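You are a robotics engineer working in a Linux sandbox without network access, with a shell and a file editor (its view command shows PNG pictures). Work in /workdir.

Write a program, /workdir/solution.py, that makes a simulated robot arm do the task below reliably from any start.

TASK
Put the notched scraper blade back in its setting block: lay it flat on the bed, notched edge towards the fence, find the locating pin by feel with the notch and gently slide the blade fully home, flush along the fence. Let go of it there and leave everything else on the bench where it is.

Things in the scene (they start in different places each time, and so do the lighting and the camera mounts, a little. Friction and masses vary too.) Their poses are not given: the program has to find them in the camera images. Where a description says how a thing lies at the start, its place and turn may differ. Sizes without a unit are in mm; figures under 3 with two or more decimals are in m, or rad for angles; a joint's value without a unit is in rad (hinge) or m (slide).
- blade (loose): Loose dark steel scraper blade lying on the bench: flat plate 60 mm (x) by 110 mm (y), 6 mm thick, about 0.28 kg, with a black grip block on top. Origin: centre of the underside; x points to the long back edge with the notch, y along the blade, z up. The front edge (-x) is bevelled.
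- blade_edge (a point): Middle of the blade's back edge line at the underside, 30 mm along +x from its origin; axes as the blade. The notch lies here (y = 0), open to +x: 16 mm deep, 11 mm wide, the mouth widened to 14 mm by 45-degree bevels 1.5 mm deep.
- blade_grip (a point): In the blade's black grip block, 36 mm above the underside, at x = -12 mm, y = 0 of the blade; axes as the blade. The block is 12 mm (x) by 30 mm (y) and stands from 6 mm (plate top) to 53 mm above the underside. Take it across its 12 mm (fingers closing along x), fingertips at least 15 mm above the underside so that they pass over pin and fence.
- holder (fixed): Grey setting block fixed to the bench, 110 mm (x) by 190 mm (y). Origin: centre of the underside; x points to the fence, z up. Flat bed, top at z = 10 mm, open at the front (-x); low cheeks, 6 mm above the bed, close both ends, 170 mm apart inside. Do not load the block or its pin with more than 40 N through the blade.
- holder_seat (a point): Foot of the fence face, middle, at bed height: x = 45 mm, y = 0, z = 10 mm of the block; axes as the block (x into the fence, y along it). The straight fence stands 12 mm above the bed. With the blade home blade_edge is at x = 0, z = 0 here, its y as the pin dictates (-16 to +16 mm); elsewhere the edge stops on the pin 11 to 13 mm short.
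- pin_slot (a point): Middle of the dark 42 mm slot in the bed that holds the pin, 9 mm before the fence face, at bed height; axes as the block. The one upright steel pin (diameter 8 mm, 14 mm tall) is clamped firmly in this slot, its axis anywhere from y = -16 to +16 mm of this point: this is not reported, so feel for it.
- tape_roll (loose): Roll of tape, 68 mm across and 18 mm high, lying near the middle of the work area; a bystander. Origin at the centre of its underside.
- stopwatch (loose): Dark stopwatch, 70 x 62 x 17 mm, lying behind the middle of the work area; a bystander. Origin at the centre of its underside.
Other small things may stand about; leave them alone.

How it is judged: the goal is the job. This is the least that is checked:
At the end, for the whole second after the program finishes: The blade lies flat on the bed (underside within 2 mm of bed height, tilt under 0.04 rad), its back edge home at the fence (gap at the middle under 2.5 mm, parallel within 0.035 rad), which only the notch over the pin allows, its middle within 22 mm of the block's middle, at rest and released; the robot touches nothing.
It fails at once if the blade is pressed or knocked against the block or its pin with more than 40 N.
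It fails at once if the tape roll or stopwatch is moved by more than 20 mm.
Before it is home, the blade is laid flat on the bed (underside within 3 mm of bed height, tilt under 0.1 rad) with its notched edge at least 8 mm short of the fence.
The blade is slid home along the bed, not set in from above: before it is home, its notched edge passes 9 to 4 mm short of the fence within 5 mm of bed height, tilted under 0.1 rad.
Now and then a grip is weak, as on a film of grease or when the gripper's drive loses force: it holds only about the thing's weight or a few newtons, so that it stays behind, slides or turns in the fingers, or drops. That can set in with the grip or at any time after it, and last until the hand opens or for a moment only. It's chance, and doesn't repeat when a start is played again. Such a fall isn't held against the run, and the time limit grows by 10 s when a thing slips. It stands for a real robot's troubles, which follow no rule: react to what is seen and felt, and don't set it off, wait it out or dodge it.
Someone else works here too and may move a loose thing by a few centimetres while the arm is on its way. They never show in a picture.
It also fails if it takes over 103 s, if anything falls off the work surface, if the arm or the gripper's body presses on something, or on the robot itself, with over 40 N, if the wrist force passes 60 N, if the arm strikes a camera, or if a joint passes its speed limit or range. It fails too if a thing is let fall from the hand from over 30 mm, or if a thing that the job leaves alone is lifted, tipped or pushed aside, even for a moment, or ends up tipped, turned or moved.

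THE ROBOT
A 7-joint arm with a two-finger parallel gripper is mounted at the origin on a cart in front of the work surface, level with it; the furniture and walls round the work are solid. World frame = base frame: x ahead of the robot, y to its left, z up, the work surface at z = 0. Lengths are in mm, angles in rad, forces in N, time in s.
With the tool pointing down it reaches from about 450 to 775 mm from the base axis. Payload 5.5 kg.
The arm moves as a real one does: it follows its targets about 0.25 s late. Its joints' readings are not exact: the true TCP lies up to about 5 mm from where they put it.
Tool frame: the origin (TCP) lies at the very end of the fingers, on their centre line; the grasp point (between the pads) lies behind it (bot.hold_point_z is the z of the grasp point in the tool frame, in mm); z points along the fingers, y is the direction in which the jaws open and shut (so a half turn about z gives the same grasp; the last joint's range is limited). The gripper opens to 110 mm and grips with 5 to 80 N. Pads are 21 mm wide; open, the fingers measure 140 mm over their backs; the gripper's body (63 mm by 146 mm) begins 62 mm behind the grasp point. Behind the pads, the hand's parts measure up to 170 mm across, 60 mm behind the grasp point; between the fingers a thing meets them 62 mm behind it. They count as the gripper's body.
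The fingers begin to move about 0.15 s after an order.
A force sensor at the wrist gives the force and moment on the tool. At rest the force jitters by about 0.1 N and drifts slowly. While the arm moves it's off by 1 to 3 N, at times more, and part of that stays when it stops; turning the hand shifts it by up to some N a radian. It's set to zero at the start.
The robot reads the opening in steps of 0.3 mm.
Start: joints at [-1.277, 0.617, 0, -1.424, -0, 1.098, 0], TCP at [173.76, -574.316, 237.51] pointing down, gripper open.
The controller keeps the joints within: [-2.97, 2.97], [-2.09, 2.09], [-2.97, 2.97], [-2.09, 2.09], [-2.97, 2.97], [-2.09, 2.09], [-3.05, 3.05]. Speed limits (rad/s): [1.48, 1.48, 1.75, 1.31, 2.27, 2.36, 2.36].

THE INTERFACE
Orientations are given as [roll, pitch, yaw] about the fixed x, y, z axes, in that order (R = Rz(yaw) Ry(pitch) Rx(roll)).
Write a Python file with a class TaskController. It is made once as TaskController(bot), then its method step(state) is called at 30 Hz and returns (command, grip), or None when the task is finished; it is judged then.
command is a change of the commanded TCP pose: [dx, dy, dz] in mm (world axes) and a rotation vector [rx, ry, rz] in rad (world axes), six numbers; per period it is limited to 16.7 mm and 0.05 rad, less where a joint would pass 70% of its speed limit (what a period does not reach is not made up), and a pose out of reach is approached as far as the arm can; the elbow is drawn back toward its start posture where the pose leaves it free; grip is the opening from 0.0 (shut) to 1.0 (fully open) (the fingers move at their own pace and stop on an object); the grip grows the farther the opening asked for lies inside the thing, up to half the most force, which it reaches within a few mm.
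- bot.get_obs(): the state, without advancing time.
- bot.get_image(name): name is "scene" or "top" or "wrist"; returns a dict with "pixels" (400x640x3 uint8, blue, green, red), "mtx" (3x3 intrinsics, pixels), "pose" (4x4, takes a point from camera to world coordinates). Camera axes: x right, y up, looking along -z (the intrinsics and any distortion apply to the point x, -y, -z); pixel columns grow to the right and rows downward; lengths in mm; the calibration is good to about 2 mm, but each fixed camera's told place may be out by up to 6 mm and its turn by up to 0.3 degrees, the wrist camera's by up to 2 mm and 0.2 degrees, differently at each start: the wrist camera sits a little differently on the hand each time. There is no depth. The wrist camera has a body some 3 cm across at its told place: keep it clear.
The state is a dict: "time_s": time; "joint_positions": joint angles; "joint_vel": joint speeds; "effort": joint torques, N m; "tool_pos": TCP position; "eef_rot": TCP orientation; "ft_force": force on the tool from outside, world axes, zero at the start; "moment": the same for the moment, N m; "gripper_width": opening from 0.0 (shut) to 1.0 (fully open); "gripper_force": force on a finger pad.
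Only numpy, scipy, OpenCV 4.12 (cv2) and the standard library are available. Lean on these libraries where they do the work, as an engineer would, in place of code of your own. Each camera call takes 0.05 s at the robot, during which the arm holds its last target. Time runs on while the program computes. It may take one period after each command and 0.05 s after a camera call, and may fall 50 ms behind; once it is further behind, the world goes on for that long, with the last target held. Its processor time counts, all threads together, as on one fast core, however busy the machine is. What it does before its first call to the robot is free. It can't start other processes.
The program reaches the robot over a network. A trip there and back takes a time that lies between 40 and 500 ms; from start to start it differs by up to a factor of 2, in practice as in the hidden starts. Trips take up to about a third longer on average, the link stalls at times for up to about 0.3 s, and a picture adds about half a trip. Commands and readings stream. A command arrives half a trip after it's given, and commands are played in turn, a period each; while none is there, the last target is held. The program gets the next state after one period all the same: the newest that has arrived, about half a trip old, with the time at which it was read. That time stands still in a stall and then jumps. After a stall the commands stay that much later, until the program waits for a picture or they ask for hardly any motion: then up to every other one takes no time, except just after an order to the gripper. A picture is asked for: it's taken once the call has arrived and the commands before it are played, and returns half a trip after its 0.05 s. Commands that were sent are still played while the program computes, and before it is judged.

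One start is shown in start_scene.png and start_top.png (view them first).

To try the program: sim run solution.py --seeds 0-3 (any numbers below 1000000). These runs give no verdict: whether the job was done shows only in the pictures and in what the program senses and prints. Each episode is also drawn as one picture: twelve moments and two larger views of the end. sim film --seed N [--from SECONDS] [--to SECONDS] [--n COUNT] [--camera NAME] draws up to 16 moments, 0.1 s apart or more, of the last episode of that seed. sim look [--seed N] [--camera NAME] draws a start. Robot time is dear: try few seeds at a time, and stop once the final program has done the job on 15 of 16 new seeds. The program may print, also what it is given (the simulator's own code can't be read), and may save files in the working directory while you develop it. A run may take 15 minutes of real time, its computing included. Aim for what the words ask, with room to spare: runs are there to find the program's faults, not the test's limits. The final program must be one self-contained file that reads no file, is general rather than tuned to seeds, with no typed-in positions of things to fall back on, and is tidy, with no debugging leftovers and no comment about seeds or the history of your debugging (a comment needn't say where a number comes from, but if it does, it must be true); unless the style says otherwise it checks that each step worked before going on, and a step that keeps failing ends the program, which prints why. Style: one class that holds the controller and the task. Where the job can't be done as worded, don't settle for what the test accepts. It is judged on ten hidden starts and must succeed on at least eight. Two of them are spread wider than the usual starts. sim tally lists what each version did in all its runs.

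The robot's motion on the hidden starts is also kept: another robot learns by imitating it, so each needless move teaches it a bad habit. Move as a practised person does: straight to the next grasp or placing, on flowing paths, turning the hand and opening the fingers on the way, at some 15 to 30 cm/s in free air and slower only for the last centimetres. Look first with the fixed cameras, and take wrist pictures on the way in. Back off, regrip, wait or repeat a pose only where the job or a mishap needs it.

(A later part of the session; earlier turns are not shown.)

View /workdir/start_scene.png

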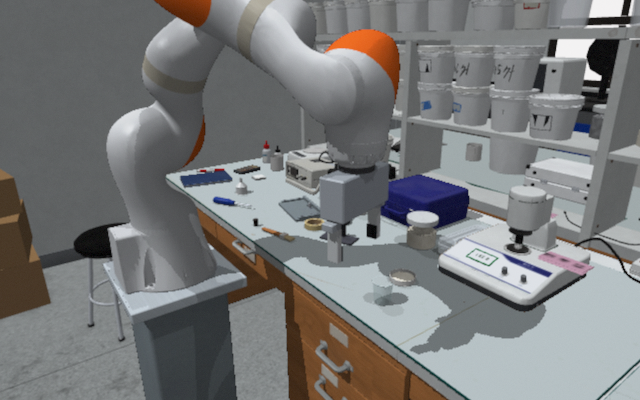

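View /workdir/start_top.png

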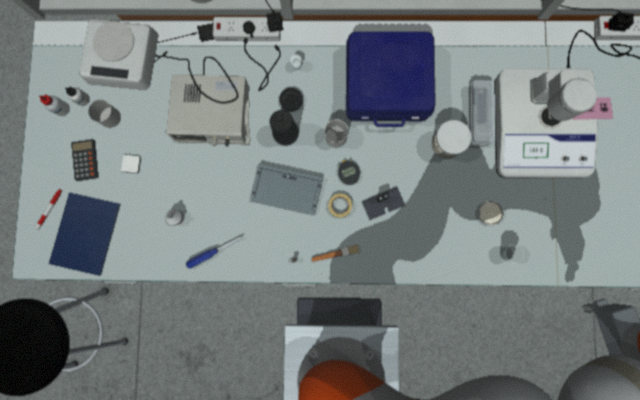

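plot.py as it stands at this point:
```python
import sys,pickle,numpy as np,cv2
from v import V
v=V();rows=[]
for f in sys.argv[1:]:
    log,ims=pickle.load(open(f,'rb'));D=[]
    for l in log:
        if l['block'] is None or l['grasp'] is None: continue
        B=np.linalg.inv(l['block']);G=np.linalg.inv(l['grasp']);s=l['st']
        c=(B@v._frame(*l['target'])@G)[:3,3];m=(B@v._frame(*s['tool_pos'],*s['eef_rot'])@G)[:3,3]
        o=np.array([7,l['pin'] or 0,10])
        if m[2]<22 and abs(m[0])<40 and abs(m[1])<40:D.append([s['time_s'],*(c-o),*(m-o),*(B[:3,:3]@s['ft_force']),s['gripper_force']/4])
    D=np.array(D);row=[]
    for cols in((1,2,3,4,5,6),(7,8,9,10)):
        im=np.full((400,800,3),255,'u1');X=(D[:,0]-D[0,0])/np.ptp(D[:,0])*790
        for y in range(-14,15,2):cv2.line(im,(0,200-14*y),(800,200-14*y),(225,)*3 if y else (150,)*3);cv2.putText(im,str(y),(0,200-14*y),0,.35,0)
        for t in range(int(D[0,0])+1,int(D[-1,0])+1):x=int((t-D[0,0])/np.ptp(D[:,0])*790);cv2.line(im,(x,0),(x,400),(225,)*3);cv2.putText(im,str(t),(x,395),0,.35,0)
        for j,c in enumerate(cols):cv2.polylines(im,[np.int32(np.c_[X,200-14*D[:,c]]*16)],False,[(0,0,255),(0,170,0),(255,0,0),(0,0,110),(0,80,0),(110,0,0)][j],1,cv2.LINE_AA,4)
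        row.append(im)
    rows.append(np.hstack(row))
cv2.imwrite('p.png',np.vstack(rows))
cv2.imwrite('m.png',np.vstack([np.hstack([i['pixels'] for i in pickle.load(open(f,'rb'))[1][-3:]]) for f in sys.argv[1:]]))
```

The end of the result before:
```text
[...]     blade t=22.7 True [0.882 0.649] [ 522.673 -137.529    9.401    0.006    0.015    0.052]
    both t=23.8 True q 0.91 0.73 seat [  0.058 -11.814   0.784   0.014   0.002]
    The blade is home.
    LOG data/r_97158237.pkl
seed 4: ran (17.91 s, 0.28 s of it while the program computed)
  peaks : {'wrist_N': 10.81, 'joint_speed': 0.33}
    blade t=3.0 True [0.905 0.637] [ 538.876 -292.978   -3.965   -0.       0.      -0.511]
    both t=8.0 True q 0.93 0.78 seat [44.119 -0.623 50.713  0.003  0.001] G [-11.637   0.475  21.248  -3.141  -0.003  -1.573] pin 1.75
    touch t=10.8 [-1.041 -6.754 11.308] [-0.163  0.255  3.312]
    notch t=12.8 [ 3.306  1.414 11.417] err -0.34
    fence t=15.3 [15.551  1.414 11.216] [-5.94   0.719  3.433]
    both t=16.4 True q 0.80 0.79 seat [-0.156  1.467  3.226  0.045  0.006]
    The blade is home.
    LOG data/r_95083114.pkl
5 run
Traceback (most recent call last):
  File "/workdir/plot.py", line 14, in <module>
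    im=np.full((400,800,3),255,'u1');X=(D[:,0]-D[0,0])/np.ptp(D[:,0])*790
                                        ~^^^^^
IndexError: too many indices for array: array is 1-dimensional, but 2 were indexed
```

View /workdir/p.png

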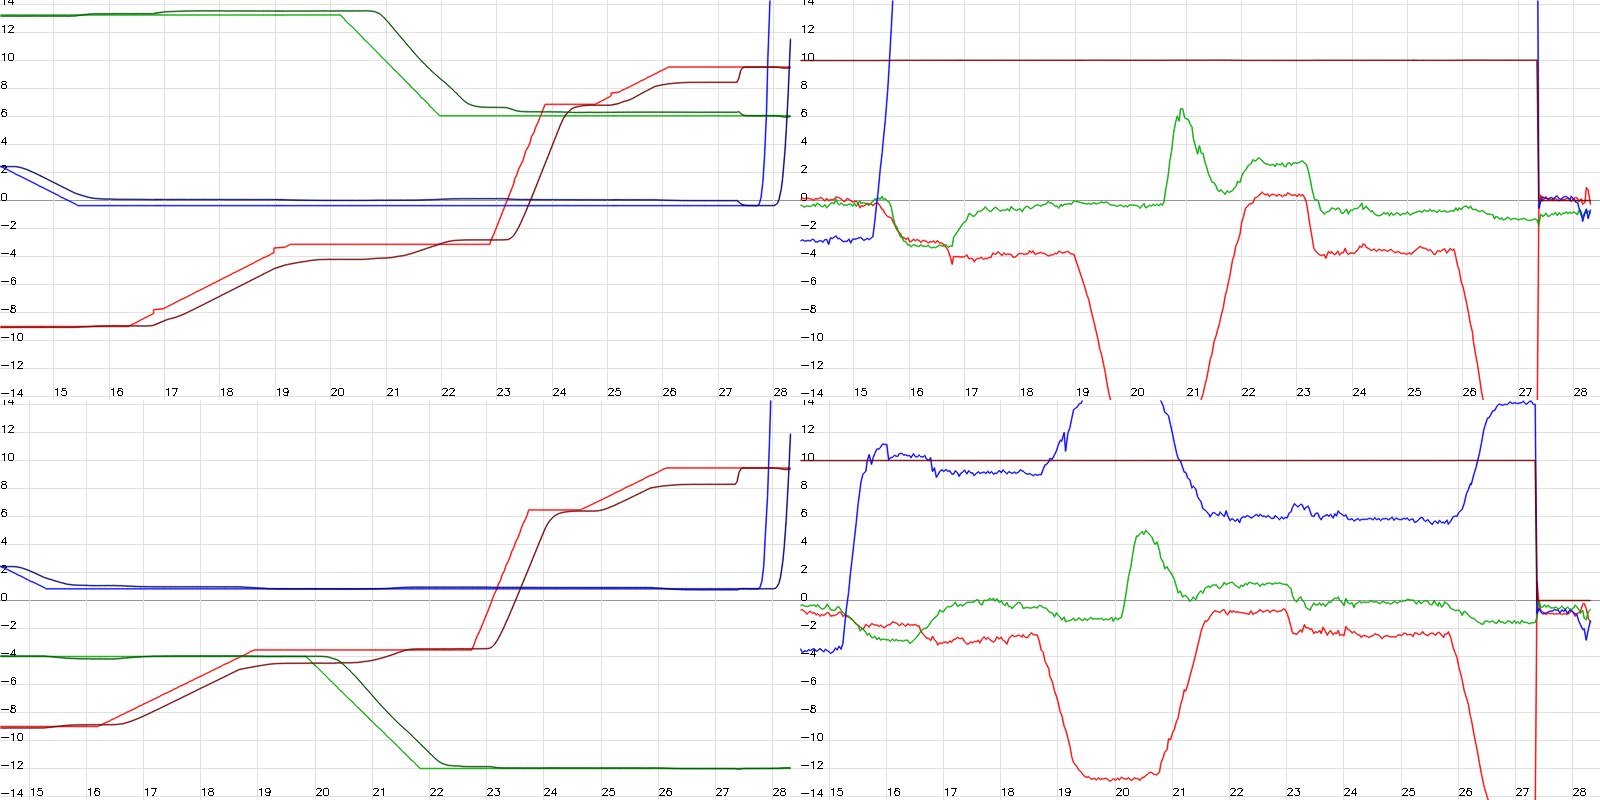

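```bash
cd /workdir; python3 plot.py data/r_97158237.pkl data/r_95083114.pkl data/r_95732344.pkl; python3 -c "
import pickle,numpy as np
np.set_printoptions(precision=2,suppress=True,linewidth=200)
for f,a,b in(('86468160',4.2,5.4),('95083114',4.1,5.3)):
  log,_=pickle.load(open(f'data/r_{f}.pkl','rb'))
  for l in log:
    s=l['st']
    if a<s['time_s']<b:print(s['time_s'],l['ph'][1:3],s['tool_pos']-l['target'][:3],round(l['op'],1),round(s['gripper_width']*110,1),round(s['gripper_force'],1),s['ft_force'])
"
```

View /workdir/p.png

View /workdir/m.png

```text
4.225 ['_pick', '_move'] [ 1.59 -0.43 34.5 ] 33.1 43.5 0.0 [-1.74 -1.4   0.65]
4.2667 ['_pick', '_move'] [ 1.2  -0.31 30.24] 32.1 42.2 0.0 [-1.78 -1.27  0.29]
4.3 ['_pick', '_move'] [ 0.97 -0.24 26.64] 31.0 41.1 0.0 [-1.71 -0.76  0.06]
4.325 ['_pick', '_move'] [ 0.83 -0.2  23.89] 30.0 40.3 0.0 [-2.92 -0.28 -0.3 ]
4.3667 ['_pick', '_arrive'] [ 0.64 -0.14 19.45] 30.0 39.0 0.0 [-2.94 -0.22 -1.27]
4.4 ['_pick', '_arrive'] [ 0.51 -0.1  16.16] 30.0 38.0 0.0 [-2.86 -0.04 -0.79]
4.4333 ['_pick', '_arrive'] [ 0.39 -0.06 13.19] 30.0 36.9 0.0 [-2.5  -0.14 -0.86]
4.4583 ['_pick', '_until'] [ 0.32 -0.04 11.2 ] 7.0 36.1 0.0 [-1.25 -0.03 -1.33]
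4.5 ['_pick', '_until'] [ 0.26 -0.02  8.44] 7.0 34.8 0.0 [-1.89 -0.47 -0.88]
4.5333 ['_pick', '_until'] [0.18 0.   6.58] 7.0 33.8 0.0 [-1.71  0.12 -1.12]
4.5667 ['_pick', '_until'] [0.11 0.02 5.09] 7.0 32.7 0.0 [-1.63 -0.23 -1.17]
4.6 ['_pick', '_until'] [0.07 0.02 3.91] 7.0 31.7 0.0 [-1.77 -0.14 -0.69]
4.6333 ['_pick', '_until'] [0.04 0.02 2.99] 7.0 30.9 0.0 [-1.94 -0.24 -0.66]
4.6667 ['_pick', '_until'] [0.02 0.02 2.28] 7.0 30.4 0.0 [-2.23 -0.89 -0.77]
4.7 ['_pick', '_until'] [0.01 0.02 1.73] 7.0 30.1 0.0 [-2.3  -0.59 -0.14]
4.7333 ['_pick', '_until'] [0.01 0.02 1.31] 7.0 29.6 0.0 [-1.9  -0.55 -0.11]
4.7667 ['_pick', '_until'] [0.   0.02 0.99] 7.0 23.3 0.0 [-2.35 -0.8  -0.35]
4.8 ['_pick', '_until'] [0.   0.01 0.75] 7.0 15.2 0.0 [-2.18 -0.46 -0.44]
4.8333 ['_seat', '_move'] [0.   0.   0.54] 7.0 11.8 40.0 [-4.05  0.08 13.06]
4.8667 ['_seat', '_move'] [ 0.   -0.    0.36] 7.0 11.8 40.0 [-6.49  0.91 22.07]
4.9 ['_seat', '_move'] [ 0.01 -0.   -0.04] 7.0 11.8 40.0 [-7.52  1.47 26.31]
4.9333 ['_recover', '_move'] [ 0.01  0.   -0.29] 7.0 11.8 40.0 [-8.36  2.01 30.1 ]
4.9667 ['_recover', '_move'] [ 0.01  0.02 -0.77] 7.0 11.8 40.0 [-8.92  2.51 32.85]
5.0 ['_recover', '_move'] [ 0.02  0.05 -1.01] 7.0 11.8 40.0 [-9.37  3.22 34.93]
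5.0333 ['_recover', '_let_go'] [ 0.02  0.05 -1.02] 30.0 11.8 40.0 [-9.62  3.52 36.17]
5.0667 ['_recover', '_let_go'] [ 0.03  0.05 -1.02] 30.0 11.8 40.0 [-9.69  3.5  36.13]
5.1 ['_recover', '_let_go'] [ 0.01  0.03 -1.01] 30.0 11.8 40.0 [-9.13  3.19 32.74]
5.1333 ['_recover', '_let_go'] [-0.02 -0.01 -0.98] 30.0 11.8 40.0 [-8.24  1.84 25.59]
5.1667 ['_recover', '_let_go'] [-0.03 -0.01 -0.95] 30.0 11.8 40.0 [-6.49  0.51 15.54]
5.2 ['_recover', '_let_go'] [-0.03 -0.   -0.91] 30.0 11.8 40.0 [-3.15 -0.37  1.89]
5.2333 ['_recover', '_let_go'] [-0.02  0.   -0.84] 30.0 11.8 40.0 [-1.93 -0.56 -2.34]
5.2667 ['_recover', '_let_go'] [-0.03  0.01 -0.74] 30.0 11.8 40.0 [-1.93 -0.75 -2.74]
5.3 ['_recover', '_let_go'] [-0.05  0.01 -0.62] 30.0 12.3 0.0 [-2.14 -0.44 -0.53]
5.3333 ['_recover', '_move'] [-0.03  0.   -0.52] 30.8 18.6 0.0 [-2.11 -0.48 -0.26]
5.3667 ['_recover', '_move'] [-0.01  0.   -0.52] 31.7 24.3 0.0 [-2.   -0.37 -0.02]
4.1917 ['_pick', '_until'] [-0.06  0.12  5.69] 7.0 33.0 0.0 [ 2.04 -0.48 -0.95]
4.2417 ['_pick', '_until'] [-0.05  0.1   3.89] 7.0 32.5 0.0 [ 2.47 -0.13 -1.11]
4.2667 ['_pick', '_until'] [-0.05  0.09  3.21] 7.0 32.2 0.0 [ 2.22  0.37 -1.19]
4.3083 ['_pick', '_until'] [-0.04  0.07  2.33] 7.0 32.2 0.0 [ 2.11  0.05 -0.72]
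4.3333 ['_pick', '_until'] [-0.03  0.06  1.92] 7.0 32.2 0.0 [ 2.48  0.54 -0.53]
4.3583 ['_pick', '_until'] [-0.03  0.05  1.59] 7.0 32.2 0.0 [ 2.3   0.47 -0.33]
4.4083 ['_pick', '_until'] [-0.02  0.04  1.06] 7.0 31.7 0.0 [2.12 0.32 0.07]
4.4333 ['_pick', '_until'] [-0.02  0.03  0.86] 7.0 31.2 0.0 [2.38 0.33 0.01]
4.475 ['_pick', '_until'] [-0.03  0.02  0.6 ] 7.0 30.4 0.0 [ 2.11  0.68 -0.04]
4.5083 ['_pick', '_until'] [-0.02  0.02  0.46] 7.0 30.1 0.0 [ 2.52  0.61 -0.22]
4.5417 ['_pick', '_until'] [-0.02  0.01  0.34] 7.0 30.1 0.0 [ 2.23  0.7  -0.26]
4.575 ['_pick', '_until'] [-0.02  0.01  0.25] 7.0 30.1 0.0 [ 2.2   0.76 -0.03]
4.6083 ['_pick', '_until'] [-0.02  0.02  0.19] 7.0 30.1 0.0 [2.33 0.6  0.01]
4.6417 ['_pick', '_until'] [-0.02  0.01  0.14] 7.0 30.1 0.0 [ 2.2   0.53 -0.04]
4.6667 ['_pick', '_until'] [-0.02  0.01  0.11] 7.0 28.5 0.0 [ 2.29  0.63 -0.15]
4.7083 ['_pick', '_until'] [-0.02  0.02  0.07] 7.0 18.6 0.0 [ 2.33  0.66 -0.02]
4.7333 ['_pick', '_until'] [-0.02  0.02  0.06] 7.0 13.9 0.6 [1.98 0.83 0.14]
4.7667 ['_seat', '_move'] [-0.02  0.01  0.04] 7.0 11.8 40.0 [2.14 0.24 4.56]
4.8 ['_seat', '_move'] [ 0.    0.   -0.09] 7.0 11.8 40.0 [1.68 0.57 2.99]
4.8333 ['_seat', '_move'] [ 0.   -0.   -0.51] 7.0 11.8 40.0 [1.79 0.62 3.4 ]
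4.8667 ['_seat', '_move'] [-0.   -0.01 -1.33] 7.0 11.8 40.0 [1.79 0.72 3.49]
4.9 ['_seat', '_move'] [ 0.   -0.01 -2.68] 7.0 11.8 40.0 [1.72 0.51 3.55]
4.9417 ['_seat', '_move'] [ 0.   -0.02 -4.65] 7.0 11.8 40.0 [1.69 0.56 3.86]
4.975 ['_seat', '_move'] [ 0.   -0.03 -7.29] 7.0 11.8 40.0 [1.62 0.44 3.67]
5.0 ['_seat', '_move'] [  0.    -0.03 -10.55] 7.0 11.8 40.0 [1.59 0.49 3.83]
5.0417 ['_seat', '_move'] [  0.    -0.03 -14.35] 7.0 11.8 40.0 [1.53 0.48 3.75]
5.075 ['_seat', '_move'] [  0.    -0.04 -18.55] 7.0 11.8 40.0 [1.56 0.43 3.89]
5.1 ['_seat', '_move'] [  0.    -0.04 -23.  ] 7.0 11.8 40.0 [1.54 0.42 3.74]
5.1417 ['_seat', '_move'] [  0.01  -0.04 -27.58] 7.0 11.8 40.0 [1.63 0.35 3.85]
5.175 ['_seat', '_move'] [  0.    -0.05 -32.2 ] 7.0 11.8 40.0 [1.65 0.38 3.65]
5.2083 ['_seat', '_move'] [ -0.    -0.05 -36.77] 7.0 11.8 40.0 [1.81 0.24 2.65]
5.2417 ['_seat', '_move'] [ -0.01  -0.05 -41.2 ] 7.0 11.8 40.0 [ 2.23  0.01 -0.07]
5.2667 ['_seat', '_move'] [ -0.04  -0.06 -45.35] 7.0 11.8 40.0 [ 2.51  0.38 -2.53]
```

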